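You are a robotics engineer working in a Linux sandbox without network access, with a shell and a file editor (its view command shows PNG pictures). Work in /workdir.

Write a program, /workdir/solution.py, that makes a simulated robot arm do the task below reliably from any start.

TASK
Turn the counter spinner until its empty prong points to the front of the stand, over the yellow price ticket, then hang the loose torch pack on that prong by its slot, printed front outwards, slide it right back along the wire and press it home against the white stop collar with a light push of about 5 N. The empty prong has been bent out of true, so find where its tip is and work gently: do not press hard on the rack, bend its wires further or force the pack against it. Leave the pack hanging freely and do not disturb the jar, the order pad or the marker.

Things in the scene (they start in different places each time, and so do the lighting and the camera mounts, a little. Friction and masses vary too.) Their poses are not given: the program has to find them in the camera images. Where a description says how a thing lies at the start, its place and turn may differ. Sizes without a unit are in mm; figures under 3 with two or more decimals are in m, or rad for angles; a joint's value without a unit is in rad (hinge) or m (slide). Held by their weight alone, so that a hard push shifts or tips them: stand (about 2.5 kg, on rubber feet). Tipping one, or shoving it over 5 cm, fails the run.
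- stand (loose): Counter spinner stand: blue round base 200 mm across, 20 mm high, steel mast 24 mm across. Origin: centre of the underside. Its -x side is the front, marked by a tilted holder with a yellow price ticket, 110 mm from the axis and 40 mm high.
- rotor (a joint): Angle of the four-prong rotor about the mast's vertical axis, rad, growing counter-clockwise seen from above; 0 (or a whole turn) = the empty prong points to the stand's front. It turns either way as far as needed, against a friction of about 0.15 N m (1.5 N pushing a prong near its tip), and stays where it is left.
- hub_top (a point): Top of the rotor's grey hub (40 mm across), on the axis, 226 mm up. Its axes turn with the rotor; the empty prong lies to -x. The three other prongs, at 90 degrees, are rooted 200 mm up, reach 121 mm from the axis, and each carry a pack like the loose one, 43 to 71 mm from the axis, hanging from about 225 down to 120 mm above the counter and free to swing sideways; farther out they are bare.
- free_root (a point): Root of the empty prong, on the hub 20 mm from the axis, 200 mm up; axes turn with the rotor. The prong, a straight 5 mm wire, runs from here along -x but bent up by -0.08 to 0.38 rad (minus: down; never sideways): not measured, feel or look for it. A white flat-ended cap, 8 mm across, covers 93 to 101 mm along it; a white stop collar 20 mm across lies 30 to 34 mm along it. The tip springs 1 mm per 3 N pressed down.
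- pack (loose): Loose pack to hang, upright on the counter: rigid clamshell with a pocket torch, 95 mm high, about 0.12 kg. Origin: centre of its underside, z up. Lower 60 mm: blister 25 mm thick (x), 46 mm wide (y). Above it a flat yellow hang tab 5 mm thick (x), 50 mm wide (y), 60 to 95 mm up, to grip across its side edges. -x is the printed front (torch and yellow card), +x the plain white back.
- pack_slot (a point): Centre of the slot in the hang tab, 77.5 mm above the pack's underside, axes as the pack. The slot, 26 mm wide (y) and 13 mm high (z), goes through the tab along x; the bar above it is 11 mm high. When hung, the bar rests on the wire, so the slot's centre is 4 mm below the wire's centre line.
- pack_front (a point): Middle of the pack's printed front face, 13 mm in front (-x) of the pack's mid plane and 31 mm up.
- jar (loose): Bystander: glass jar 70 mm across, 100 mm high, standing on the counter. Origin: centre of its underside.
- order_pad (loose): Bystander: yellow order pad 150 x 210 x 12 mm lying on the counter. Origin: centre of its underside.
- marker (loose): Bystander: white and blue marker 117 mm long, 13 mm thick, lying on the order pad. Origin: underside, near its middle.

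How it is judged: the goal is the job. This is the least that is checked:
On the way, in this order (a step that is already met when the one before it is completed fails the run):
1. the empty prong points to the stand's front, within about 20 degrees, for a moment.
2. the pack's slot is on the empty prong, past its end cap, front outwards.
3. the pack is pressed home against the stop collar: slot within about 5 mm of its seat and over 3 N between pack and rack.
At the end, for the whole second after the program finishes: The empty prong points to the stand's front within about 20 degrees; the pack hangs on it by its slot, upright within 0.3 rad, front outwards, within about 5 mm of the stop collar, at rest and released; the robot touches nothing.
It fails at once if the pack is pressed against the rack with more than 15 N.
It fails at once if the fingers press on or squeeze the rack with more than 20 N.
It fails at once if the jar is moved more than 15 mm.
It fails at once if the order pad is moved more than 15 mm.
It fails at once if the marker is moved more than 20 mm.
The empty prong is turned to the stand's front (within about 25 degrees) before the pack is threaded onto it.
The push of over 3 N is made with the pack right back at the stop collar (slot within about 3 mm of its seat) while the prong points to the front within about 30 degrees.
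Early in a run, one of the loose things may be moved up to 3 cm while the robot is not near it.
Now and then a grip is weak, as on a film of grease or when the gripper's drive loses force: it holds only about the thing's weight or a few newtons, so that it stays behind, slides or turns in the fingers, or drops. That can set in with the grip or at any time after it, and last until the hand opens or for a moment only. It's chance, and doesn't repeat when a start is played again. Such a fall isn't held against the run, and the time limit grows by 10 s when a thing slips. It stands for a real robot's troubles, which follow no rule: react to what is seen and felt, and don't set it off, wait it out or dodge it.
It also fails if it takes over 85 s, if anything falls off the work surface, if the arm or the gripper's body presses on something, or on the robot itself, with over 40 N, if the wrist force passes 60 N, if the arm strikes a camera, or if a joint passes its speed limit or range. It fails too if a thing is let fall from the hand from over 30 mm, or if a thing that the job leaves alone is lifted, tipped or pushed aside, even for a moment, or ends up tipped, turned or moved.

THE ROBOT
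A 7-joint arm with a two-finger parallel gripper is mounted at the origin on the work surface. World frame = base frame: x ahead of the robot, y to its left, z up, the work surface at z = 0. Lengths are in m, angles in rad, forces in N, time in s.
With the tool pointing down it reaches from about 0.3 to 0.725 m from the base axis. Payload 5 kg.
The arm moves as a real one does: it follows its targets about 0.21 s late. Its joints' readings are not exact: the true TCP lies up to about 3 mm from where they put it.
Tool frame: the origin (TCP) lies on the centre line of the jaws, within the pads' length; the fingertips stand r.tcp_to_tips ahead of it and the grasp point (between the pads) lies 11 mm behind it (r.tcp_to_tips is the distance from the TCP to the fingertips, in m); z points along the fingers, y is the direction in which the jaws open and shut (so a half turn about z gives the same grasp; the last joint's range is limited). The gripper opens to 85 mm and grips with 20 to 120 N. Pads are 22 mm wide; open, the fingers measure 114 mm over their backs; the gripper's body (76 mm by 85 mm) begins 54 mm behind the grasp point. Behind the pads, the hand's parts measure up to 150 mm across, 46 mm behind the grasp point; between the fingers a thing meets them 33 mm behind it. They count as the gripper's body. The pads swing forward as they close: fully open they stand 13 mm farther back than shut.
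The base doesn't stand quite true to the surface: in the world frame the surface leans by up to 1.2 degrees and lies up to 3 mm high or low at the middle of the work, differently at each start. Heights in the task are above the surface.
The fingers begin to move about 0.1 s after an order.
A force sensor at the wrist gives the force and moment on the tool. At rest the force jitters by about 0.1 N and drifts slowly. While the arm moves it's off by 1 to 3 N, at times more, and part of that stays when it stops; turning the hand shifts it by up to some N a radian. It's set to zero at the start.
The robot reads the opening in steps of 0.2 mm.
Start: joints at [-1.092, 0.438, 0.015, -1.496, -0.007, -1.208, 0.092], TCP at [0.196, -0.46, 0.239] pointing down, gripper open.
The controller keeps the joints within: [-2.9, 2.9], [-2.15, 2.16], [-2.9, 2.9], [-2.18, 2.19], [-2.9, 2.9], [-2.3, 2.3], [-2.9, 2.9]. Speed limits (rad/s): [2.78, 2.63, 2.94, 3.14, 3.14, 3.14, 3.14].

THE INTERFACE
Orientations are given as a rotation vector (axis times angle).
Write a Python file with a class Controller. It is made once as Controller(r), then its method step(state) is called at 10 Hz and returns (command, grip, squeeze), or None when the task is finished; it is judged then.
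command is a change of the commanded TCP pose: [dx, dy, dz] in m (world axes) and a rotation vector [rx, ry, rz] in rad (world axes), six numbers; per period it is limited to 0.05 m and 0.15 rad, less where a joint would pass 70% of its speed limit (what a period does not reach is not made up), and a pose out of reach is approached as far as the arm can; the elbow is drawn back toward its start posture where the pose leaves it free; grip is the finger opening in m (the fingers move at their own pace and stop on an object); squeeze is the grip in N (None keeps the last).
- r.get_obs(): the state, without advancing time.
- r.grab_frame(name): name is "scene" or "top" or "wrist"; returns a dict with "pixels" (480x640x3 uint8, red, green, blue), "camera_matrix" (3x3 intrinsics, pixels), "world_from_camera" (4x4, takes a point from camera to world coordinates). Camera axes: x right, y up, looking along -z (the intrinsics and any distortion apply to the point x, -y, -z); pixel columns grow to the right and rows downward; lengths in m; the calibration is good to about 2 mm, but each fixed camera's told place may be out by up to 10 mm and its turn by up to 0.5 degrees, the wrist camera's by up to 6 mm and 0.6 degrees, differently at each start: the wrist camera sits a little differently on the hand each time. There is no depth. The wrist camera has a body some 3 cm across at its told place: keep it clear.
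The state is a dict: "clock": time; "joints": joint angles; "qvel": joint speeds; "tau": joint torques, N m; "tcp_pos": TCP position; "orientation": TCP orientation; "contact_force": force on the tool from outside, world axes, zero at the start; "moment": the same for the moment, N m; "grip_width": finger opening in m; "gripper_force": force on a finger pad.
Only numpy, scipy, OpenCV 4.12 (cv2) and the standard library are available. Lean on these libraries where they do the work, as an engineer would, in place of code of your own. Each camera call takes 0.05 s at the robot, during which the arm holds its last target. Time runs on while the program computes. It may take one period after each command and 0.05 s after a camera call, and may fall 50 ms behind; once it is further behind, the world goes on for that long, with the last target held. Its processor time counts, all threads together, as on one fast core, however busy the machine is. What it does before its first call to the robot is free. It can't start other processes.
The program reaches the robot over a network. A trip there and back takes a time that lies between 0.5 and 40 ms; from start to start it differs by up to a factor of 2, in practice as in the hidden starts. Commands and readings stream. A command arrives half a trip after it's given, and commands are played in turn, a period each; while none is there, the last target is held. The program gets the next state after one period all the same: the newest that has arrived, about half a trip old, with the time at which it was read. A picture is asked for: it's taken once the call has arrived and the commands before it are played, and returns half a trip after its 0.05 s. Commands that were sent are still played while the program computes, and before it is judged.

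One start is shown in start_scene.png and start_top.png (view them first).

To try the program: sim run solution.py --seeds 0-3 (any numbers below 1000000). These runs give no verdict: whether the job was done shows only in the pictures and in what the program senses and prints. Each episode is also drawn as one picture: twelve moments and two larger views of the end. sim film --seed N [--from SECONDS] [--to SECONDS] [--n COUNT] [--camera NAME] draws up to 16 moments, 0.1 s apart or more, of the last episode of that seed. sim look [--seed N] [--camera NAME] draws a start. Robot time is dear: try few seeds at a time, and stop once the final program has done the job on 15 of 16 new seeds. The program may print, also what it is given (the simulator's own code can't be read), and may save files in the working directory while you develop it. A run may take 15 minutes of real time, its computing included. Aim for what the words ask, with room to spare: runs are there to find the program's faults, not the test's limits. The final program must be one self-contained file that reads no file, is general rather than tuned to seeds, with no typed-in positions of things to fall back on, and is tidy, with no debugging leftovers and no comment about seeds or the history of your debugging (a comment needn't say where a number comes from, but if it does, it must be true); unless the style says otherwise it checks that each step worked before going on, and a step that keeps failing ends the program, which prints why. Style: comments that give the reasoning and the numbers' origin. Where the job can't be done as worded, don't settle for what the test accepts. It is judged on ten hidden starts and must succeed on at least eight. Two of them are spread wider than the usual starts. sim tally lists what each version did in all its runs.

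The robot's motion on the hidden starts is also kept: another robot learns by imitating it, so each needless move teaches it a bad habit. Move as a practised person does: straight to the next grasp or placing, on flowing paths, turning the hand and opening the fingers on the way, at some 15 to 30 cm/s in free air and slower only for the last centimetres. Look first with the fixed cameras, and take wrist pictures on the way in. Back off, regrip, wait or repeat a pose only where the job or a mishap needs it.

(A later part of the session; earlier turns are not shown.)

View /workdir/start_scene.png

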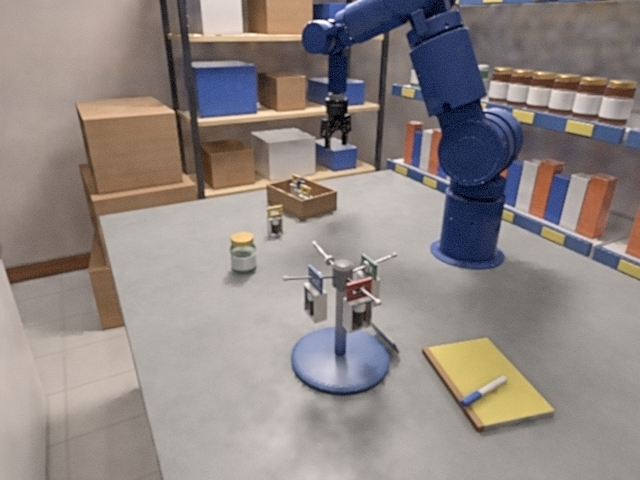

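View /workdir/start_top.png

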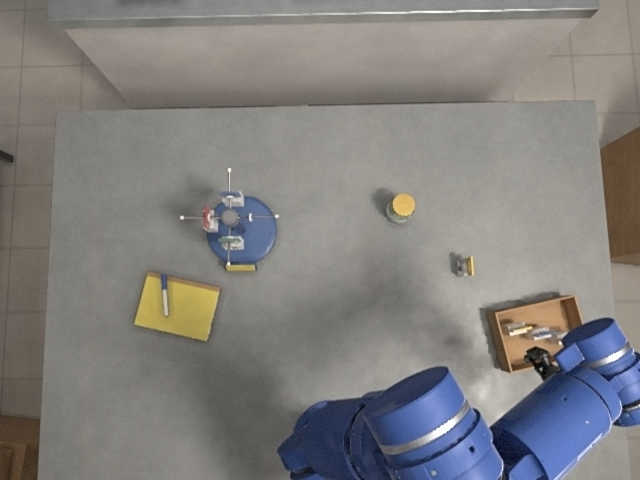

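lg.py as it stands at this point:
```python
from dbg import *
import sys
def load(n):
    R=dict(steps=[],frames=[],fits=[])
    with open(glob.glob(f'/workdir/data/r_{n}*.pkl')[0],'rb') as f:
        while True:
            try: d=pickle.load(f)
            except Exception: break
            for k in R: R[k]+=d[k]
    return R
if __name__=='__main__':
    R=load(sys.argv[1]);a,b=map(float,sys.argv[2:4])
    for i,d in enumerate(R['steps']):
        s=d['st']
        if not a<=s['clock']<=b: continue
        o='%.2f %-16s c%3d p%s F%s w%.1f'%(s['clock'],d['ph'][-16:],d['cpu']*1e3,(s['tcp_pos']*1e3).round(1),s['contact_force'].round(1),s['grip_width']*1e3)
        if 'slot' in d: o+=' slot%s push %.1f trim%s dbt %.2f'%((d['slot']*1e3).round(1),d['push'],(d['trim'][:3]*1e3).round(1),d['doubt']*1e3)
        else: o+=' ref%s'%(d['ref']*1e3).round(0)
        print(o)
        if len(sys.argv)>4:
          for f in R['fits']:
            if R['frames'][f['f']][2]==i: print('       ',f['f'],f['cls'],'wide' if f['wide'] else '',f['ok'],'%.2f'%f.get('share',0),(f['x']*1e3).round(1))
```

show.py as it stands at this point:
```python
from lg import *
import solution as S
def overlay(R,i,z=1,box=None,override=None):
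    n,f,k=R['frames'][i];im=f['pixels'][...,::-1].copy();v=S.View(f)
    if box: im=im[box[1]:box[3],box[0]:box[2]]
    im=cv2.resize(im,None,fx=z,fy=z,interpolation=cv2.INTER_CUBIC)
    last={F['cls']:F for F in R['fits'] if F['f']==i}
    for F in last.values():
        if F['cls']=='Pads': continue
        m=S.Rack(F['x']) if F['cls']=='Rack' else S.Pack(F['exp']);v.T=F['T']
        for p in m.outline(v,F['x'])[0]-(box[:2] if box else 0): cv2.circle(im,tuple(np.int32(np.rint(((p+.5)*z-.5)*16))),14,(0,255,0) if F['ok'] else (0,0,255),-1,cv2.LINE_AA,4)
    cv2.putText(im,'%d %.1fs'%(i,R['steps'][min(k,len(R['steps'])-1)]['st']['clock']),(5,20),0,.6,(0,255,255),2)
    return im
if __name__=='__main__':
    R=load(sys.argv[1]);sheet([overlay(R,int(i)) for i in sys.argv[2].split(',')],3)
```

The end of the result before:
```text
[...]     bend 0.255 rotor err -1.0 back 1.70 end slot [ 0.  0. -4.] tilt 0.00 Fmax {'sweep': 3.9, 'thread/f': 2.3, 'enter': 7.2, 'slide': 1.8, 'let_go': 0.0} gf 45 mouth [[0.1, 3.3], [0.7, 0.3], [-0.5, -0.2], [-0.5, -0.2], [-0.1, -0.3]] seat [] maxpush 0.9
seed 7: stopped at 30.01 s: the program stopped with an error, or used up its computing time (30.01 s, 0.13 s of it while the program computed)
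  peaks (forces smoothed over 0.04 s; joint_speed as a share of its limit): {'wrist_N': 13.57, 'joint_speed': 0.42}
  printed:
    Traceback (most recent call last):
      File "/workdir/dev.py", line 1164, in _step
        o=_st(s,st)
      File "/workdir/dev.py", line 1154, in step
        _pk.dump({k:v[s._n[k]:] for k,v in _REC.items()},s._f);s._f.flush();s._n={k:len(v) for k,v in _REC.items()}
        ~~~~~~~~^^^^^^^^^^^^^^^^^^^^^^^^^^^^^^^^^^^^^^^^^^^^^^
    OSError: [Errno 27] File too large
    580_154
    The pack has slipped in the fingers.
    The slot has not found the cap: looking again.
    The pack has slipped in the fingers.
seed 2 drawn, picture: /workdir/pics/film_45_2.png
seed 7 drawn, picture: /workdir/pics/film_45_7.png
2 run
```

```bash
cd /workdir && export OPENBLAS_NUM_THREADS=1; python3 lg.py 475_016 27.5 38 f | cut -c1-200; python3 lg.py 475_016 18 22 | cut -c1-200; du -sh data; ls -la data | head -40
```

View /workdir/pics/film_45_2.png

```text
27.55 ead/slide/follow c 18 p[378.5  35.6 203.4] F[-0.4 -0.1 -1.4] w49.2 slot[74.3  0.2 -0.9] push 0.4 trim[-0.4  0.5 -0.5] dbt 0.40
27.65 ead/slide/follow c124 p[384.1  34.3 202.2] F[-0.5 -0.1 -1.4] w49.2 slot[68.4  0.2 -0.7] push 0.4 trim[-0.4  0.5 -0.5] dbt 0.39
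        63 HeldPack  True 0.93 [ -1.4  -0.6  -1.1  -0.3 -11.   -2.2]
        63 Rack  True 0.67 [ 468.2   12.9  197.3 2891.6  254.   200.1   79.   127.4]
27.82 ead/slide/follow c 17 p[393.4  32.2 199.1] F[ 0.1 -0.2 -1.6] w49.2 slot[58.5 -0.1 -1.2] push -0.2 trim[-0.4  0.5 -0.5] dbt 0.39
27.92 ead/slide/follow c 12 p[396.9  31.2 197.7] F[-0.3  0.2 -1.7] w49.2 slot[54.6  0.  -1.8] push 0.2 trim[-0.3  0.5 -0.4] dbt 0.39
28.02 ead/slide/follow c  8 p[400.9  30.5 196.7] F[ 0.2  0.2 -1.4] w49.2 slot[50.3 -0.3 -1.6] push -0.2 trim[-0.3  0.4 -0.4] dbt 0.39
28.12 _press/hold      c  5 p[404.5  30.  195.8] F[-0.   0.1 -1.2] w49.2 slot[46.6 -0.7 -1.7] push 0.0 trim[-0.3  0.3 -0.4] dbt 0.39
28.22 _press/hold      c  1 p[406.8  29.6 194.8] F[ 0.1 -0.2 -1.3] w49.2 slot[44.1 -0.8 -2. ] push -0.1 trim[-0.3  0.  -0.3] dbt 0.39
28.32 _press/hold      c  1 p[408.3  29.3 194.3] F[-0.1 -0.  -1.4] w49.2 slot[42.5 -0.9 -2.1] push 0.0 trim[-0.2 -0.2 -0.3] dbt 0.39
28.42 recover/hold     c  3 p[409.4  28.8 194.1] F[-0.   0.1 -1.3] w49.2 ref[ 411.   28.  194. -245.   84.   -1.]
28.52 recover/hold     c  1 p[410.4  28.  194.1] F[ 0.3  0.1 -1.4] w49.2 ref[ 411.   28.  194. -245.   84.   -1.]
28.62 recover/hold     c  1 p[410.9  27.5 194.1] F[ 0.2  0.1 -0. ] w61.0 ref[ 411.   28.  194. -245.   84.   -1.]
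28.72 st/wait_for/hold c119 p[411.2  27.3 194. ] F[ 0.3 -0.1  0. ] w64.0 ref[ 411.   28.  194. -245.   84.   -1.]
        64 HungPack wide True 0.92 [ 6.1  0.5 -1.5  9.6 24.8  4.7]
28.88 st/wait_for/hold c  1 p[411.3  27.2 194. ] F[0.1 0.1 0.2] w64.0 ref[ 411.   28.  194. -245.   84.   -1.]
28.98 st/wait_for/hold c 97 p[411.4  27.1 193.9] F[0.1 0.2 0.2] w64.0 ref[ 411.   28.  194. -245.   84.   -1.]
        65 HungPack wide True 0.93 [ 5.8  0.4 -1.6  8.2 54.   5.1]
29.14 regrip/follow    c  2 p[411.5  27.1 193.9] F[ 0.  -0.   0.1] w64.0 ref[ 414.   27.  191. -245.   84.   -1.]
29.24 regrip/arrive    c  2 p[411.6  27.2 193.9] F[-0.  -0.1  0.3] w64.0 ref[ 414.   27.  191. -245.   84.   -1.]
29.34 regrip/arrive    c  2 p[411.7  27.2 193.8] F[0.  0.  0.1] w64.0 ref[ 414.   27.  191. -245.   84.   -1.]
29.44 regrip/arrive    c  1 p[411.7  27.1 193.6] F[-0.   0.   0.5] w64.0 ref[ 414.   27.  191. -245.   84.   -1.]
29.54 regrip/arrive    c  2 p[411.6  27.  192.7] F[0.1 0.3 0.2] w64.0 ref[ 414.   27.  191. -245.   84.   -1.]
29.64 regrip/arrive    c  3 p[411.4  26.9 191.7] F[-0.  -0.1 -0. ] w64.0 ref[ 414.   27.  191. -245.   84.   -1.]
29.74 regrip/arrive    c  2 p[411.3  26.7 191. ] F[-0.2  0.2  0.1] w64.0 ref[ 414.   27.  191. -245.   84.   -1.]
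29.84 regrip/arrive    c  2 p[411.7  26.8 190.9] F[-0.9 -0.1 -0.3] w64.0 ref[ 414.   27.  191. -245.   84.   -1.]
29.94 egrip/_shut/shut c  3 p[413.7  27.1 191.3] F[-0.2 -0.2 -0.1] w64.0 ref[ 414.   27.  192. -245.   84.   -1.]
30.04 egrip/_shut/shut c  3 p[414.6  27.2 191.4] F[-0.1 -0.   0.1] w64.0 ref[ 414.   27.  192. -245.   84.   -1.]
30.14 egrip/_shut/shut c  3 p[414.9  27.3 191.5] F[-0.1  0.2  0. ] w64.0 ref[ 414.   27.  192. -245.   84.   -1.]
30.24 egrip/_shut/shut c  2 p[415.2  27.3 191.5] F[-0.   0.2  0.1] w64.0 ref[ 414.   27.  192. -245.   84.   -1.]
30.34 egrip/_shut/shut c  2 p[415.4  27.3 191.6] F[-0.1  0.1  0.1] w52.1 ref[ 414.   27.  193. -245.   84.   -1.]
30.44 regrip/hold      c172 p[415.6  27.4 191.7] F[-2.   0.4  2.3] w49.5 slot[35.5 -0.9 -4.8] push 2.9 trim[ 0.9  0.4 -0.2] dbt 0.37
        66 HeldPack wide True 0.90 [-0.3  0.7 -0.7 -7.1  0.6  0.3]
        66 Rack  True 0.80 [ 468.2   13.1  197.2 2891.7  254.1  200.2   79.   146.8]
30.61 regrip/hold      c  4 p[415.8  27.4 191.7] F[-2.1  1.3  1.3] w49.2 slot[35.3 -1.  -4.7] push 3.0 trim[0.5 0.4 0. ] dbt 0.37
30.71 regrip/follow    c  5 p[415.9  27.4 191.7] F[-2.3  0.8  0.6] w49.5 slot[35.3 -1.  -4.7] push 2.8 trim[0.1 0.3 0.3] dbt 0.37
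30.81 _press/press     c  6 p[415.9  27.4 191.6] F[-2.1  0.9  0.4] w49.5 slot[35.3 -1.  -4.7] push -0.2 trim[-0.2  0.3  0.5] dbt 0.37
30.91 _press/press     c  6 p[415.9  27.4 191.8] F[-2.   0.6 -0.7] w49.5 slot[35.2 -1.  -4.6] push -0.7 trim[-0.6  0.3  0.7] dbt 0.37
31.01 _press/press     c  5 p[416.3  27.4 192.8] F[-0.7 -0.2 -2.2] w49.5 slot[35.1 -1.1 -3.5] push -2.5 trim[-1.1  0.2  0.6] dbt 0.37
31.11 _press/press     c  8 p[416.8  27.4 194.1] F[-0.6 -0.6 -2.2] w49.5 slot[35.1 -1.2 -2.1] push -2.6 trim[-1.7  0.2  0.3] dbt 0.37
31.21 _press/press     c  6 p[416.6  27.4 194.8] F[ 0.5  0.  -1.7] w49.5 slot[35.4 -1.2 -1.5] push -3.4 trim[-2.2  0.1 -0.3] dbt 0.37
31.31 _press/press     c  5 p[415.2  27.3 194.4] F[1.4 0.1 1.9] w49.5 slot[36.6 -0.8 -2.2] push -3.3 trim[-2.2  0.1 -0.5] dbt 0.37
31.41 _press/press     c  7 p[414.2  27.3 193.9] F[1.3 0.4 1.9] w49.5 slot[37.4 -0.5 -3. ] push -3.1 trim[-2.1  0.1 -0.6] dbt 0.37
31.51 _press/press     c  7 p[413.6  27.4 193.5] F[1.3 0.6 1.8] w49.5 slot[37.9 -0.4 -3.5] push -3.2 trim[-1.9  0.1 -0.7] dbt 0.37
31.61 _press/press     c  7 p[412.9  27.  193.5] F[1.1 0.5 1.7] w49.5 slot[38.4  0.1 -3.7] push -3.0 trim[-1.5  0.1 -0.9] dbt 0.37
31.71 _press/press     c  5 p[412.9  26.9 193.4] F[0.7 0.6 2.3] w49.5 slot[38.3  0.2 -3.7] push -2.4 trim[-1.2  0.2 -1.1] dbt 0.37
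31.81 _press/press     c  5 p[413.   26.6 193.4] F[0.9 0.6 2. ] w49.5 slot[38.2  0.4 -3.6] push -2.7 trim[-0.9  0.2 -1.3] dbt 0.37
31.91 _press/press     c  3 p[413.1  26.5 193.4] F[0.4 0.5 1.9] w49.5 slot[38.1  0.5 -3.6] push -2.3 trim[-0.5  0.3 -1.4] dbt 0.37
32.01 _press/press     c  6 p[413.1  26.6 193.4] F[0.2 0.3 2.3] w49.5 slot[38.1  0.5 -3.7] push -2.0 trim[-0.1  0.4 -1.6] dbt 0.37
32.11 _press/press     c  5 p[413.   26.6 192.7] F[ 0.4 -0.   2.2] w49.5 slot[38.   0.5 -4.4] push -2.3 trim[ 0.3  0.4 -1.6] dbt 0.37
32.21 _press/press     c  6 p[412.6  26.6 191.2] F[0.4 0.6 2.4] w49.5 slot[38.   0.6 -5.8] push -2.1 trim[ 0.9  0.5 -1.3] dbt 0.37
32.31 _press/press     c  7 p[413.3  26.6 190.5] F[0.4 0.4 1.7] w49.5 slot[37.1  0.4 -6.3] push -2.3 trim[ 1.3  0.5 -0.8] dbt 0.37
32.41 _press/press     c  3 p[415.   26.5 190.7] F[-2.4 -0.2 -0.2] w49.5 slot[35.6  0.  -5.8] push -0.3 trim[ 1.2  0.5 -0.6] dbt 0.37
32.51 _press/press     c  7 p[416.3  26.7 191. ] F[-2.5 -0.3 -1.1] w49.5 slot[34.5 -0.5 -5.2] push -0.4 trim[ 1.   0.5 -0.5] dbt 0.37
32.61 _press/press     c  6 p[417.1  26.9 191.4] F[-0.9 -0.4 -2.4] w49.5 slot[33.9 -0.8 -4.6] push -2.4 trim[ 0.8  0.5 -0.4] dbt 0.37
32.71 _press/press     c  6 p[417.2  26.9 191.7] F[-1.2 -0.3 -2.1] w49.5 slot[33.9 -0.9 -4.3] push -1.9 trim[ 0.7  0.4 -0.4] dbt 0.37
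32.81 _press/press     c  5 p[417.3  26.7 191.8] F[-1.2  1.1 -2. ] w49.5 slot[33.8 -0.7 -4.2] push -1.6 trim[ 0.5  0.4 -0.3] dbt 0.37
32.91 _press/press     c  6 p[417.3  26.7 191.8] F[-1.3  0.9 -1.9] w49.5 slot[33.8 -0.7 -4.2] push -1.5 trim[ 0.4  0.4 -0.3] dbt 0.37
33.01 _press/press     c  5 p[417.3  26.7 191.8] F[-1.3  1.1 -1.7] w49.5 slot[33.8 -0.7 -4.2] push -1.4 trim[ 0.3  0.3 -0.3] dbt 0.37
33.11 _press/press     c  5 p[417.3  26.6 191.8] F[-1.7  1.4 -1.4] w49.5 slot[33.7 -0.6 -4.2] push -0.9 trim[ 0.3  0.3 -0.3] dbt 0.37
33.21 _press/press     c  6 p[417.3  26.6 191.8] F[-1.9  1.5 -1.4] w49.5 slot[33.7 -0.6 -4.2] push -0.7 trim[ 0.3  0.3 -0.3] dbt 0.37
33.31 _press/press     c  5 p[417.4  26.5 191.7] F[-2.1  1.5 -1. ] w49.5 slot[33.7 -0.6 -4.2] push -0.4 trim[ 0.3  0.3 -0.3] dbt 0.37
33.41 _press/press     c  7 p[417.4  26.3 191.8] F[-2.   1.6 -1.2] w49.5 slot[33.5 -0.3 -4.1] push -0.5 trim[ 0.3  0.3 -0.3] dbt 0.37
33.51 recover/hold     c  5 p[417.5  26.1 191.8] F[-2.   1.8 -0.9] w49.5 ref[ 418.   26.  191. -245.   84.   -1.]
33.61 recover/hold     c  2 p[418.   26.1 192. ] F[-1.7  0.5 -1.4] w49.5 ref[ 418.   26.  191. -245.   84.   -1.]
33.71 recover/hold     c  1 p[418.5  26.1 192.2] F[-0.  -0.1  0.2] w61.4 ref[ 418.   26.  191. -245.   84.   -1.]
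33.81 st/wait_for/hold c 58 p[418.6  26.1 192.2] F[-0.   0.   0.1] w64.0 ref[ 418.   26.  191. -245.   84.   -1.]
        67 HungPack wide True 0.81 [ 1.5  0.5 -0.2 -9.4 66.   8. ]
33.98 st/wait_for/hold c  3 p[418.6  26.3 192.2] F[ 0.  -0.2  0. ] w64.0 ref[ 418.   26.  191. -245.   84.   -1.]
34.08 st/wait_for/hold c 65 p[418.6  26.3 192.2] F[ 0.  -0.1  0. ] w64.0 ref[ 418.   26.  191. -245.   84.   -1.]
        68 HungPack wide True 0.74 [ 1.5  0.4 -0.2 -8.5 67.1  8.6]
34.23 regrip/follow    c  1 p[418.6  26.4 192.2] F[ 0.  -0.1 -0. ] w64.0 ref[ 414.   27.  191. -245.   84.   -1.]
34.33 regrip/arrive    c  2 p[418.6  26.4 192.2] F[ 0. -0. -0.] w64.0 ref[ 414.   27.  191. -245.   84.   -1.]
34.43 regrip/arrive    c  2 p[417.6  26.2 191.7] F[0.3 0.2 0.2] w64.0 ref[ 414.   27.  191. -245.   84.   -1.]
34.53 egrip/_shut/shut c  3 p[415.2  25.9 190.5] F[-0.2  0.4  0. ] w64.0 ref[ 414.   27.  192. -245.   84.   -1.]
34.63 egrip/_shut/shut c  4 p[414.6  25.8 189.5] F[-0.1  0.5 -0.1] w64.0 ref[ 414.   27.  192. -245.   84.   -1.]
34.73 egrip/_shut/shut c  2 p[413.8  25.6 188.8] F[-0.1  0.2 -0.3] w64.0 ref[ 414.   27.  192. -245.   84.   -1.]
34.83 egrip/_shut/shut c  1 p[413.2  25.7 188.5] F[-0.1  0.  -0.2] w64.0 ref[ 414.   27.  193. -245.   84.   -1.]
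34.93 egrip/_shut/shut c  1 p[413.3  26.4 189.4] F[-0.2  0.  -0.2] w52.1 ref[ 414.   27.  193. -245.   84.   -1.]
35.03 regrip/hold      c155 p[413.6  27.1 190.6] F[-1.4 -0.8 -7.5] w49.5 slot[35.6 -0.1 -3.9] push -3.2 trim[-0.5  0.3 -0.9] dbt 0.37
        69 HeldPack wide True 0.94 [ -0.7  -0.3   0.    1.9 -28.2  -8.9]
        69 Rack  True 0.72 [ 468.1   13.2  197.2 2891.5  254.6  200.2   79.   145. ]
35.20 regrip/hold      c  3 p[413.9  27.6 191.6] F[-0.3  0.  -0.8] w49.8 slot[35.7 -0.6 -3. ] push -2.4 trim[-0.5  0.2 -0.7] dbt 0.37
35.30 regrip/follow    c  5 p[414.   27.6 191.8] F[-0.2 -0.2 -0.5] w49.8 slot[35.7 -0.7 -2.7] push -2.5 trim[-0.4  0.1 -0.5] dbt 0.37
35.40 _press/press     c  7 p[414.   27.6 191.9] F[-0.1 -0.3 -0.4] w50.0 slot[35.7 -0.7 -2.6] push 0.1 trim[-0.4  0.1 -0.4] dbt 0.37
35.50 _press/press     c  5 p[414.1  27.6 192. ] F[-0.1 -0.3 -0.6] w50.0 slot[35.7 -0.7 -2.5] push 0.1 trim[-0.4  0.  -0.3] dbt 0.37
35.60 _press/press     c  8 p[414.1  27.7 192. ] F[-0.1 -0.4 -0.5] w50.0 slot[35.7 -0.7 -2.5] push 0.0 trim[-0.3 -0.1 -0.1] dbt 0.37
35.70 _press/press     c  7 p[414.1  27.7 192.1] F[-0.1 -0.3 -0.5] w50.0 slot[35.7 -0.7 -2.4] push 0.1 trim[-0.3 -0.1 -0. ] dbt 0.37
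35.80 _press/press     c  6 p[413.4  27.6 192.3] F[0.6 0.5 0.1] w50.0 slot[36.3 -0.5 -2.4] push -0.2 trim[-0.1 -0.2  0.1] dbt 0.37
35.90 _press/press     c  6 p[413.   27.5 192.3] F[ 0.7  0.4 -0.1] w50.0 slot[36.7 -0.3 -2.5] push -0.4 trim[ 0.2 -0.2  0.2] dbt 0.37
36.00 _press/press     c  6 p[413.3  27.6 192.8] F[-0.2 -0.1 -0.1] w50.0 slot[36.5 -0.5 -1.9] push 0.3 trim[ 0.3 -0.3  0.1] dbt 0.37
36.10 _press/press     c  7 p[414.2  27.8 193.4] F[-0.4 -0.  -0.5] w50.0 slot[35.9 -0.9 -1.1] push 0.4 trim[ 0.3 -0.4 -0. ] dbt 0.37
36.20 _press/press     c  7 p[414.8  27.8 193.8] F[-0.5 -0.2 -0.4] w50.0 slot[35.5 -1.1 -0.6] push 0.5 trim[ 0.2 -0.5 -0.3] dbt 0.37
36.30 _press/press     c  6 p[415.   27.9 194. ] F[-0.6 -0.2 -0.3] w50.0 slot[35.3 -1.2 -0.4] push 0.6 trim[ 0.1 -0.6 -0.5] dbt 0.37
36.40 _press/press     c  6 p[415.1  27.8 194. ] F[-0.5  0.6 -0.3] w50.0 slot[35.2 -1.1 -0.4] push 0.8 trim[ 0.1 -0.7 -0.7] dbt 0.37
36.50 _press/press     c  5 p[415.2  27.2 194. ] F[-0.4  0.9 -0.1] w50.0 slot[35.  -0.5 -0.3] push 0.7 trim[ 0.  -0.7 -0.9] dbt 0.37
36.60 _press/press     c  3 p[415.2  26.6 194. ] F[-0.2  0.7 -0.2] w50.0 slot[34.8  0.1 -0.2] push 0.5 trim[ 0.  -0.5 -1.2] dbt 0.37
36.70 _press/press     c  4 p[415.2  26.2 194. ] F[-0.2  0.7  0.1] w50.0 slot[34.7  0.4 -0.2] push 0.6 trim[ 0.  -0.3 -1.4] dbt 0.37
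36.80 _press/press     c  6 p[415.3  26.1 194. ] F[-0.2  0.8 -0.1] w50.0 slot[34.7  0.5 -0.2] push 0.5 trim[ 0.1 -0.1 -1.7] dbt 0.37
36.90 _press/press     c  3 p[415.1  26.1 193.7] F[0.2 0.7 0.3] w50.0 slot[34.7  0.6 -0.6] push 0.2 trim[ 0.1  0.  -1.8] dbt 0.37
37.00 _press/press     c  3 p[414.8  26.  192.7] F[0.3 0.8 0.4] w50.0 slot[34.7  0.7 -1.6] push 0.2 trim[ 0.3  0.2 -1.8] dbt 0.37
37.10 _press/press     c  6 p[414.5  26.  191.8] F[0.4 0.7 0.5] w50.0 slot[34.7  0.8 -2.5] push 0.1 trim[ 0.6  0.4 -1.5] dbt 0.37
37.20 _press/press     c  6 p[414.5  25.9 191.5] F[-0.6  0.5  0.1] w50.0 slot[34.6  0.8 -2.8] push 0.9 trim[ 0.9  0.6 -1.3] dbt 0.37
37.30 _press/press     c  7 p[415.3  25.7 191.3] F[-0.4  0.6 -0.1] w50.0 slot[33.9  0.9 -2.8] push 0.6 trim[ 0.9  0.8 -1.1] dbt 0.37
37.40 recover/hold     c  5 p[416.3  25.8 191.7] F[-0.5  0.1 -0.1] w50.0 ref[ 416.   27.  192. -245.   84.   -1.]
37.50 recover/hold     c  2 p[416.9  25.9 191.9] F[-0.4 -0.3 -0.3] w50.0 ref[ 416.   27.  192. -245.   84.   -1.]
37.60 recover/hold     c  1 p[417.2  25.9 192. ] F[0.1 0.1 0.2] w61.7 ref[ 416.   27.  192. -245.   84.   -1.]
37.70                  c  0 p[417.2  26.  192. ] F[-0.  -0.   0.1] w64.0 ref[ 416.   27.  192. -245.   84.   -1.]
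18.02 ead/_enter/enter c137 p[333.1  46.1 215.3] F[-0.2 -0.4 -1.2] w49.2 slot[121.6   0.5  -0.2] push 0.0 trim[ 0.3 -0.  -0.6] dbt 0.39
18.18 ead/_enter/enter c  8 p[339.5  44.8 215.3] F[ 0.5  0.  -1.3] w49.2 slot[115.3   0.2   1.5] push -0.6 trim[ 0.3 -0.  -0.6] dbt 0.39
18.28 ead/_enter/enter c124 p[342.2  44.4 215.5] F[ 0.1  0.3 -1.3] w49.2 slot[112.9   0.2   2. ] push -0.2 trim[ 0.2 -0.1 -0.5] dbt 0.40
18.45 ead/_enter/enter c  6 p[345.3  43.6 216.6] F[-0.   0.3 -1.3] w49.2 slot[110.1   0.2   3.9] push -0.0 trim[-0.2 -0.  -0.5] dbt 0.40
18.55 ead/_enter/enter c100 p[345.1  43.1 217.1] F[-0.1  0.4 -1.7] w49.2 slot[110.3   0.8   4.1] push -0.1 trim[-0.5  0.2 -0.5] dbt 0.27
18.71 ead/_enter/enter c  7 p[345.1  42.3 217.5] F[ 0.2 -0.3 -1.2] w49.2 slot[110.2   1.5   4.6] push -0.4 trim[-0.7  0.6 -0.5] dbt 0.27
18.81 ead/_enter/enter c123 p[344.9  43.  217.4] F[ 0.   0.3 -1.3] w49.2 slot[110.5   1.    4.2] push -0.1 trim[-0.7  0.7 -0.5] dbt 0.25
18.98 ead/_enter/enter c  7 p[345.5  43.5 217.2] F[ 0.   0.5 -1.5] w49.2 slot[110.    0.4   4.2] push -0.1 trim[-0.7  0.7 -0.5] dbt 0.25
19.07 ead/_enter/enter c 10 p[346.2  43.6 217. ] F[-0.3  0.2 -1.6] w49.2 slot[109.4   0.1   4.1] push 0.1 trim[-0.6  0.6 -0.5] dbt 0.25
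19.18 ead/_enter/enter c  4 p[347.3  43.5 216.9] F[-0.2  0.5 -1.5] w49.2 slot[108.2  -0.1   4.2] push 0.1 trim[-0.6  0.6 -0.5] dbt 0.25
19.27 ead/_enter/enter c  8 p[348.7  43.1 216.6] F[ 0.   0.  -1.4] w49.2 slot[106.8  -0.1   4.3] push -0.2 trim[-0.6  0.6 -0.5] dbt 0.25
19.38 ead/_enter/enter c  5 p[349.8  42.8 216.2] F[-2.5  1.  -0.6] w49.2 slot[105.5  -0.    4.2] push 2.6 trim[-0.6  0.6 -0.5] dbt 0.25
19.48 ead/_enter/enter c  6 p[350.   42.6 215.7] F[-6.8  2.2  0.8] w49.2 slot[105.1   0.1   3.8] push 7.3 trim[-0.6  0.6 -0.5] dbt 0.25
19.57 ead/_enter/enter c 10 p[349.9  42.6 215.4] F[-5.7  1.9  0.3] w49.2 slot[105.1   0.2   3.5] push 6.1 trim[-0.6  0.6 -0.5] dbt 0.25
19.68 ead/_enter/enter c  6 p[349.4  42.6 215.5] F[-0.3  0.2 -1.5] w49.2 slot[105.7   0.2   3.5] push 0.1 trim[ 0.1  0.5 -0.4] dbt 0.25
19.77 ead/_enter/enter c  6 p[348.7  43.2 215.6] F[ 0.2  0.1 -1.3] w49.2 slot[106.5  -0.2   3.4] push -0.3 trim[ 0.2  0.5 -0.2] dbt 0.25
19.88 ead/_enter/enter c  6 p[347.9  44.1 215.9] F[-0.1  0.3 -1.6] w49.2 slot[107.5  -0.8   3.4] push -0.0 trim[-0.2  0.2  0.1] dbt 0.25
19.98 ead/_enter/enter c  8 p[347.7  44.7 217.3] F[ 0.1  0.2 -1.6] w49.2 slot[108.3  -1.4   4.7] push -0.2 trim[-1.1  0.1  0. ] dbt 0.25
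20.07 ead/_enter/enter c  6 p[347.   44.8 218.4] F[-0.  -0.  -1.4] w49.2 slot[109.3  -1.2   5.6] push -0.1 trim[-1.6  0.  -0.2] dbt 0.25
20.18 ead/_enter/enter c131 p[345.5  44.4 218.6] F[ 0.   0.1 -1.6] w49.2 slot[110.6  -0.5   5.3] push -0.2 trim[-1.6  0.  -0.3] dbt 0.27
20.34 ead/_enter/enter c  8 p[343.8  44.  218.4] F[ 0.  -0.1 -1.5] w49.2 slot[112.1   0.4   4.7] push -0.2 trim[-1.4  0.1 -0.4] dbt 0.27
20.44 ead/_enter/enter c135 p[343.4  43.9 218.4] F[ 0.1  0.2 -1.4] w49.2 slot[112.5   0.5   4.8] push -0.2 trim[-1.2  0.1 -0.5] dbt 0.33
20.60 ead/_enter/enter c  5 p[342.3  43.4 218.6] F[ 0.1  0.2 -1.5] w49.2 slot[113.5   1.3   4.6] push -0.2 trim[-0.5  0.3 -0.7] dbt 0.33
20.70 ead/_enter/enter c136 p[342.   43.1 218.5] F[-0.3  0.2 -1.6] w49.2 slot[113.7   1.7   4.6] push 0.1 trim[ 0.5  0.5 -0.9] dbt 0.30
20.87 ead/_enter/enter c  6 p[345.2  43.  217.9] F[ 0.  -0.2 -1.4] w49.2 slot[110.5   1.    4.8] push -0.3 trim[ 0.5  0.5 -1. ] dbt 0.30
20.97 ead/_enter/enter c  6 p[347.   43.  216.9] F[ 0.2  0.  -1.4] w49.2 slot[108.6   0.5   4.3] push -0.4 trim[ 0.6  0.5 -0.9] dbt 0.30
21.07 ead/_enter/enter c  7 p[348.5  42.9 216.2] F[-0.   0.6 -1.4] w49.2 slot[106.8   0.3   3.9] push -0.0 trim[ 0.6  0.5 -0.8] dbt 0.30
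21.17 step_back/follow c  7 p[349.9  42.6 215.7] F[-5.8  1.4  0.6] w49.2 slot[105.3   0.2   3.9] push 6.1 trim[ 0.7  0.5 -0.6] dbt 0.30
21.27 step_back/follow c  1 p[350.5  42.6 215.2] F[-11.7   3.    2.7] w49.2 slot[104.6   0.1   3.4] push 12.5 trim[ 1.   0.5 -0.5] dbt 0.30
21.37 step_back/follow c  1 p[350.6  42.5 214.9] F[-8.8  2.3  1.7] w49.2 slot[104.4   0.1   3.3] push 9.4 trim[ 1.5  0.4 -0.3] dbt 0.30
21.47 step_back/follow c  1 p[350.3  42.9 215.1] F[-3.2  0.1 -0.6] w49.2 slot[104.9  -0.2   3.3] push 3.1 trim[ 1.7  0.3 -0.3] dbt 0.30
21.57 step_back/follow c  2 p[348.9  44.  215.6] F[ 0.8 -0.1 -1.5] w49.2 slot[106.6  -1.    3.4] push -1.0 trim[ 1.5  0.2 -0.2] dbt 0.30
21.67 step_back/follow c  1 p[341.3  45.8 216.6] F[-0.1  0.3 -1.2] w49.2 slot[114.4  -0.8   2.5] push 0.0 trim[ 1.5  0.1 -0.1] dbt 0.30
21.77 step_back/follow c  2 p[331.6  47.8 219.2] F[-0.1 -0.3 -1.3] w49.2 slot[124.6  -0.3   2.5] push -0.1 trim[ 1.5  0.1 -0.1] dbt 0.30
21.87 d/step_back/hold c 70 p[322.9  50.3 222.3] F[ 0.3 -0.5 -1. ] w49.2 slot[134.3  -0.8   3. ] push -0.5 trim[ 1.5  0.  -0.2] dbt 0.30
1021M	data
total 684692
drwxr-xr-x 3 agent agent     4096 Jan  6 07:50 .
drwxr-xr-x 4 agent agent     4096 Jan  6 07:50 ..
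-rw-r--r-- 1 agent agent 71024212 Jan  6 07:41 cases.pk
-rw-r--r-- 1 agent agent 21257928 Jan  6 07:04 e1_0.475.pkl
-rw-r--r-- 1 agent agent 24954980 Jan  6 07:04 e1_0.580.pkl
-rw-r--r-- 1 agent agent 27752866 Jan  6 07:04 e1_0.670.pkl
-rw-r--r-- 1 agent agent  2766604 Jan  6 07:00 g0_952.pkl
-rw-r--r-- 1 agent agent  2766604 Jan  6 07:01 g10_2117.pkl
-rw-r--r-- 1 agent agent  2766604 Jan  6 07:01 g11_2120.pkl
-rw-r--r-- 1 agent agent  2766604 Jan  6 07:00 g1_954.pkl
-rw-r--r-- 1 agent agent  2766604 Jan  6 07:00 g2_953.pkl
-rw-r--r-- 1 agent agent  2766604 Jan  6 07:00 g3_950.pkl
-rw-r--r-- 1 agent agent  2766604 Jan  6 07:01 g4_1534.pkl
-rw-r--r-- 1 agent agent  2766604 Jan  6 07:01 g5_1531.pkl
-rw-r--r-- 1 agent agent  2766604 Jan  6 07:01 g6_1540.pkl
-rw-r--r-- 1 agent agent  2766604 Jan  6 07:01 g7_1537.pkl
-rw-r--r-- 1 agent agent  2766604 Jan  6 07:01 g8_2111.pkl
-rw-r--r-- 1 agent agent  2766604 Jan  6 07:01 g9_2114.pkl
drwxr-xr-x 2 agent agent     4096 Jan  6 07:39 keep
-rw-r--r-- 1 agent agent 50104951 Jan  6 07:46 r_463_196.pkl
-rw-r--r-- 1 agent agent 65095136 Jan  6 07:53 r_475_016.pkl
-rw-r--r-- 1 agent agent 44567359 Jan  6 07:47 r_490_085.pkl
-rw-r--r-- 1 agent agent 47344147 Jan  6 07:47 r_505_097.pkl
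-rw-r--r-- 1 agent agent 42721567 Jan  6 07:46 r_559_109.pkl
-rw-r--r-- 1 agent agent 67108864 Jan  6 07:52 r_580_154.pkl
-rw-r--r-- 1 agent agent 39949651 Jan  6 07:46 r_586_157.pkl
-rw-r--r-- 1 agent agent 49195778 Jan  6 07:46 r_610_043.pkl
-rw-r--r-- 1 agent agent 40855090 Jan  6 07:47 r_625_002.pkl
-rw-r--r-- 1 agent agent 42715199 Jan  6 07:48 r_637_022.pkl
-rw-r--r-- 1 agent agent 33206097 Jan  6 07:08 t2.pk
```

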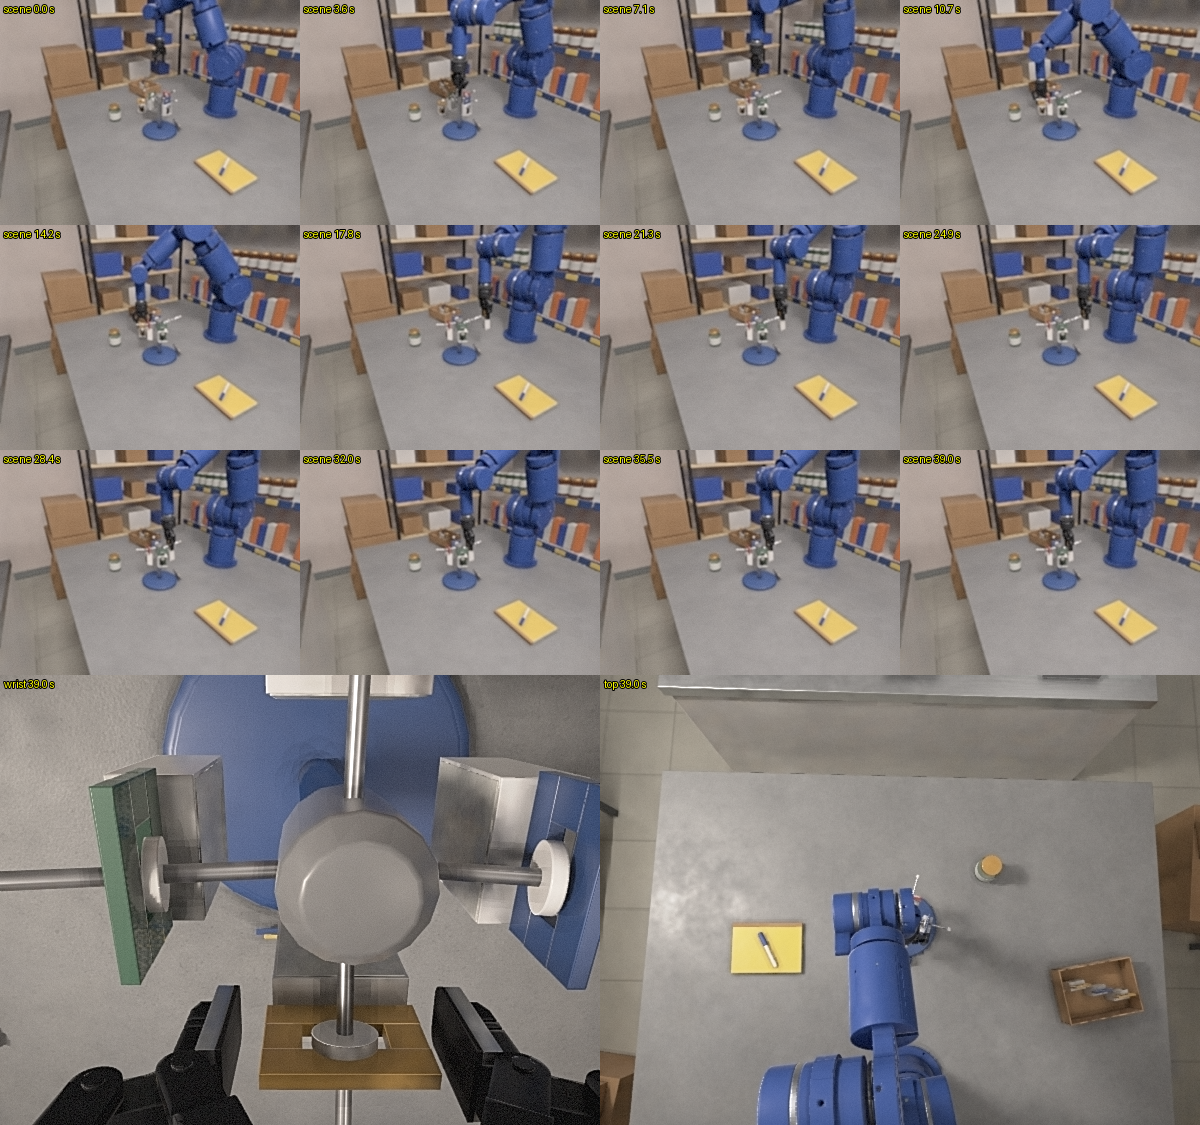

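```bash
cd /workdir && export OPENBLAS_NUM_THREADS=1; rm -f data/e1_* data/t2.pk; python3 -c "
from lg import *
for n in ('475_016','580_154'):
  R=load(n)
  for d in R['steps']:
    s=d['st']
    if s['clock']>27 or 10<s['clock']<14.5: print('%.1f %s w%.1f gf%.1f g%.1f'%(s['clock'],d['ph'][-10:],s['grip_width']*1e3,s['gripper_force'],d['grip']*1e3),end=' | ')
  print();print()
"; python3 show.py 475_016 63,64,66,67,68,69
```

View /workdir/pics/a.png

```text
10.0 ick/arrive w64.0 gf0.0 g64.0 | 10.1 ick/arrive w64.0 gf0.0 g64.0 | 10.2 ick/arrive w64.0 gf0.0 g64.0 | 10.3 _shut/shut w64.0 gf0.0 g64.0 | 10.4 _shut/shut w64.0 gf0.0 g64.0 | 10.5 _shut/shut w64.0 gf0.0 g40.0 | 10.6 _shut/shut w64.0 gf0.0 g40.0 | 10.7 _shut/shut w52.1 gf0.0 g40.0 | 10.8 ead/follow w49.7 gf21.3 g40.0 | 11.0 ead/follow w49.2 gf44.9 g40.0 | 11.1 own/follow w51.5 gf0.0 g40.0 | 11.2 own/follow w51.5 gf0.0 g40.0 | 11.3 own/follow w51.5 gf0.0 g40.0 | 11.5 own/follow w51.5 gf0.0 g40.0 | 11.6 own/arrive w51.5 gf0.0 g40.0 | 11.7 own/arrive w51.5 gf0.0 g40.0 | 11.8 own/arrive w51.5 gf0.0 g40.0 | 11.9 own/arrive w51.5 gf0.0 g40.0 | 12.0 own/arrive w51.5 gf0.1 g40.0 | 12.1 cover/hold w51.5 gf0.1 g64.0 | 12.2 cover/hold w51.5 gf0.1 g64.0 | 12.3 cover/hold w63.0 gf0.0 g64.0 | 12.4 t_for/hold w64.0 gf0.0 g64.0 | 12.6 ick/follow w64.0 gf0.0 g64.0 | 12.7 ick/follow w64.0 gf0.0 g64.0 | 12.8 ick/arrive w64.0 gf0.0 g64.0 | 12.9 ick/arrive w64.0 gf0.0 g64.0 | 13.0 ick/arrive w64.0 gf0.0 g64.0 | 13.1 ick/arrive w64.0 gf0.0 g64.0 | 13.2 _shut/shut w64.0 gf0.0 g64.0 | 13.3 _shut/shut w64.0 gf0.0 g64.0 | 13.4 _shut/shut w64.0 gf0.0 g40.0 | 13.5 _shut/shut w64.0 gf0.0 g40.0 | 13.6 _shut/shut w52.1 gf1.8 g40.0 | 13.7 ead/follow w49.7 gf21.1 g40.0 | 13.9 ead/follow w49.2 gf44.9 g40.0 | 14.0 ead/follow w49.2 gf44.9 g40.0 | 14.2 ach/follow w49.2 gf45.0 g40.0 | 14.3 ach/follow w49.2 gf45.0 g40.0 | 14.4 ach/follow w49.2 gf45.0 g40.0 | 27.1 ide/follow w49.2 gf45.0 g40.0 | 27.2 ide/follow w49.2 gf45.0 g40.0 | 27.3 ide/follow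 w49.2 gf45.0 g40.0 | 27.4 ide/follow w49.2 gf45.0 g40.0 | 27.6 ide/follow w49.2 gf45.0 g40.0 | 27.6 ide/follow w49.2 gf45.0 g40.0 | 27.8 ide/follow w49.2 gf45.0 g40.0 | 27.9 ide/follow w49.2 gf45.0 g40.0 | 28.0 ide/follow w49.2 gf45.0 g40.0 | 28.1 press/hold w49.2 gf45.0 g40.0 | 28.2 press/hold w49.2 gf45.0 g40.0 | 28.3 press/hold w49.2 gf45.0 g40.0 | 28.4 cover/hold w49.2 gf45.0 g64.0 | 28.5 cover/hold w49.2 gf45.0 g64.0 | 28.6 cover/hold w61.0 gf0.0 g64.0 | 28.7 t_for/hold w64.0 gf0.0 g64.0 | 28.9 t_for/hold w64.0 gf0.0 g64.0 | 29.0 t_for/hold w64.0 gf0.0 g64.0 | 29.1 rip/follow w64.0 gf0.0 g64.0 | 29.2 rip/arrive w64.0 gf0.0 g64.0 | 29.3 rip/arrive w64.0 gf0.0 g64.0 | 29.4 rip/arrive w64.0 gf0.0 g64.0 | 29.5 rip/arrive w64.0 gf0.0 g64.0 | 29.6 rip/arrive w64.0 gf0.0 g64.0 | 29.7 rip/arrive w64.0 gf0.0 g64.0 | 29.8 rip/arrive w64.0 gf0.0 g64.0 | 29.9 _shut/shut w64.0 gf0.0 g64.0 | 30.0 _shut/shut w64.0 gf0.0 g64.0 | 30.1 _shut/shut w64.0 gf0.0 g40.0 | 30.2 _shut/shut w64.0 gf0.0 g40.0 | 30.3 _shut/shut w52.1 gf0.0 g40.0 | 30.4 egrip/hold w49.5 gf24.1 g40.0 | 30.6 egrip/hold w49.2 gf43.4 g40.0 | 30.7 rip/follow w49.5 gf26.0 g40.0 | 30.8 ress/press w49.5 gf24.2 g40.0 | 30.9 ress/press w49.5 gf24.1 g40.0 | 31.0 ress/press w49.5 gf23.4 g40.0 | 31.1 ress/press w49.5 gf22.5 g40.0 | 31.2 ress/press w49.5 gf22.0 g40.0 | 31.3 ress/press w49.5 gf22.4 g40.0 | 31.4 ress/press w49.5 gf22.9 g40.0 | 31.5 ress/press w49.5 gf23.2 g40.0 | 31.6 ress/press w49.5 gf23.3 g40.0 | 31.7 ress/press w49.5 gf23.3 g40.0 | 31.8 ress/press w49.5 gf23.3 g40.0 | 31.9 ress/press w49.5 gf23.3 g40.0 | 32.0 ress/press w49.5 gf23.3 g40.0 | 32.1 ress/press w49.5 gf23.8 g40.0 | 32.2 ress/press w49.5 gf24.8 g40.0 | 32.3 ress/press w49.5 gf25.3 g40.0 | 32.4 ress/press w49.5 gf25.0 g40.0 | 32.5 ress/press w49.5 gf24.7 g40.0 | 32.6 ress/press w49.5 gf24.4 g40.0 | 32.7 ress/press w49.5 gf24.1 g40.0 | 32.8 ress/press w49.5 gf24.0 g40.0 | 32.9 ress/press w49.5 gf24.0 g40.0 | 33.0 ress/press w49.5 gf24.0 g40.0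 | 33.1 ress/press w49.5 gf24.0 g40.0 | 33.2 ress/press w49.5 gf24.1 g40.0 | 33.3 ress/press w49.5 gf24.1 g40.0 | 33.4 ress/press w49.5 gf24.0 g40.0 | 33.5 cover/hold w49.5 gf24.1 g64.0 | 33.6 cover/hold w49.5 gf23.9 g64.0 | 33.7 cover/hold w61.4 gf0.0 g64.0 | 33.8 t_for/hold w64.0 gf0.0 g64.0 | 34.0 t_for/hold w64.0 gf0.0 g64.0 | 34.1 t_for/hold w64.0 gf0.0 g64.0 | 34.2 rip/follow w64.0 gf0.0 g64.0 | 34.3 rip/arrive w64.0 gf0.0 g64.0 | 34.4 rip/arrive w64.0 gf0.0 g64.0 | 34.5 _shut/shut w64.0 gf0.0 g64.0 | 34.6 _shut/shut w64.0 gf0.0 g64.0 | 34.7 _shut/shut w64.0 gf0.0 g40.0 | 34.8 _shut/shut w64.0 gf0.0 g40.0 | 34.9 _shut/shut w52.1 gf0.0 g40.0 | 35.0 egrip/hold w49.5 gf24.2 g40.0 | 35.2 egrip/hold w49.8 gf7.9 g40.0 | 35.3 rip/follow w49.8 gf4.3 g40.0 | 35.4 ress/press w50.0 gf4.2 g40.0 | 35.5 ress/press w50.0 gf4.2 g40.0 | 35.6 ress/press w50.0 gf4.2 g40.0 | 35.7 ress/press w50.0 gf4.2 g40.0 | 35.8 ress/press w50.0 gf4.2 g40.0 | 35.9 ress/press w50.0 gf4.2 g40.0 | 36.0 ress/press w50.0 gf4.1 g40.0 | 36.1 ress/press w50.0 gf4.0 g40.0 | 36.2 ress/press w50.0 gf4.0 g40.0 | 36.3 ress/press w50.0 gf3.9 g40.0 | 36.4 ress/press w50.0 gf3.9 g40.0 | 36.5 ress/press w50.0 gf4.0 g40.0 | 36.6 ress/press w50.0 gf4.0 g40.0 | 36.7 ress/press w50.0 gf4.0 g40.0 | 36.8 ress/press w50.0 gf4.0 g40.0 | 36.9 ress/press w50.0 gf4.0 g40.0 | 37.0 ress/press w50.0 gf4.1 g40.0 | 37.1 ress/press w50.0 gf4.3 g40.0 | 37.2 ress/press w50.0 gf4.3 g40.0 | 37.3 ress/press w50.0 gf4.3 g40.0 | 37.4 cover/hold w50.0 gf4.2 g64.0 | 37.5 cover/hold w50.0 gf4.2 g64.0 | 37.6 cover/hold w61.7 gf0.0 g64.0 | 37.7  w64.0 gf0.0 g64.0 | 

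10.1 _shut/shut w64.0 gf0.0 g64.0 | 10.2 _shut/shut w64.0 gf0.0 g64.0 | 10.3 _shut/shut w64.0 gf0.0 g40.0 | 10.4 _shut/shut w64.0 gf0.0 g40.0 | 10.5 _shut/shut w53.3 gf0.0 g40.0 | 10.6 ead/follow w49.7 gf20.9 g40.0 | 10.7 ead/follow w49.2 gf44.8 g40.0 | 10.8 ead/follow w51.5 gf0.0 g40.0 | 11.0 ead/follow w51.5 gf0.1 g40.0 | 11.1 own/follow w51.5 gf0.1 g40.0 | 11.3 own/follow w51.5 gf0.0 g40.0 | 11.4 own/follow w51.5 gf0.0 g40.0 | 11.5 own/follow w51.5 gf0.0 g40.0 | 11.6 own/follow w51.5 gf0.0 g40.0 | 11.8 own/follow w51.5 gf0.0 g40.0 | 11.9 cover/hold w51.5 gf0.0 g64.0 | 12.0 cover/hold w51.5 gf0.0 g64.0 | 12.1 cover/hold w62.2 gf0.0 g64.0 | 12.2 ick/follow w64.0 gf0.0 g64.0 | 12.3 ick/follow w64.0 gf0.0 g64.0 | 12.4 ick/follow w64.0 gf0.0 g64.0 | 12.6 ick/follow w64.0 gf0.0 g64.0 | 12.7 ick/follow w64.0 gf0.0 g64.0 | 12.9 ick/follow w64.0 gf0.0 g64.0 | 13.0 ick/follow w64.0 gf0.0 g64.0 | 13.1 ick/follow w64.0 gf0.0 g64.0 | 13.2 ick/follow w64.0 gf0.0 g64.0 | 13.4 ick/follow w64.0 gf0.0 g64.0 | 13.5 ick/follow w64.0 gf0.0 g64.0 | 13.7 ick/arrive w64.0 gf0.0 g64.0 | 13.8 ick/arrive w64.0 gf0.0 g64.0 | 13.9 ick/arrive w64.0 gf0.0 g64.0 | 14.0 _shut/shut w64.0 gf0.0 g64.0 | 14.1 _shut/shut w64.0 gf0.0 g64.0 | 14.2 _shut/shut w64.0 gf0.0 g40.0 | 14.3 _shut/shut w64.0 gf0.0 g40.0 | 14.4 _shut/shut w53.3 gf0.0 g40.0 | 14.5 ead/follow w49.7 gf20.9 g40.0 | 27.2 nter/enter w49.2 gf41.7 g40.0 | 27.3 nter/enter w49.2 gf41.7 g40.0 | 27.4 nter/enter w49.2 gf41.7 g40.0 | 27.5 nter/enter w49.2 gf41.7 g40.0 | 27.6 nter/enter w49.2 gf41.7 g40.0 | 27.7 nter/enter w49.2 gf41.7 g40.0 | 27.8 ide/follow w49.2 gf41.7 g40.0 | 27.9 ide/follow w49.2 gf41.7 g40.0 | 28.0 ide/follow w49.2 gf41.7 g40.0 | 28.1 ide/follow w49.2 gf41.7 g40.0 | 28.3 ide/follow w49.2 gf41.7 g40.0 | 28.4 ide/follow w49.2 gf41.7 g40.0 | 28.5 ide/follow w49.2 gf41.7 g40.0 | 28.7 ide/follow w49.2 gf41.7 g40.0 | 28.8 ide/follow w49.2 gf41.7 g40.0 | 28.9 ide/follow w49.2 gf41.7 g40.0 | 29.0 ide/follow w49.2 gf41.7 g40.0 | 29.1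 ide/follow w49.2 gf41.7 g40.0 | 29.2 ide/follow w49.2 gf41.7 g40.0 | 29.3 press/hold w49.2 gf41.7 g40.0 | 29.4 press/hold w49.2 gf41.7 g40.0 | 29.5 press/hold w49.2 gf41.7 g40.0 | 29.6 cover/hold w49.2 gf41.7 g64.0 | 29.7 cover/hold w49.2 gf41.7 g64.0 | 29.8 cover/hold w59.9 gf0.0 g64.0 |
```

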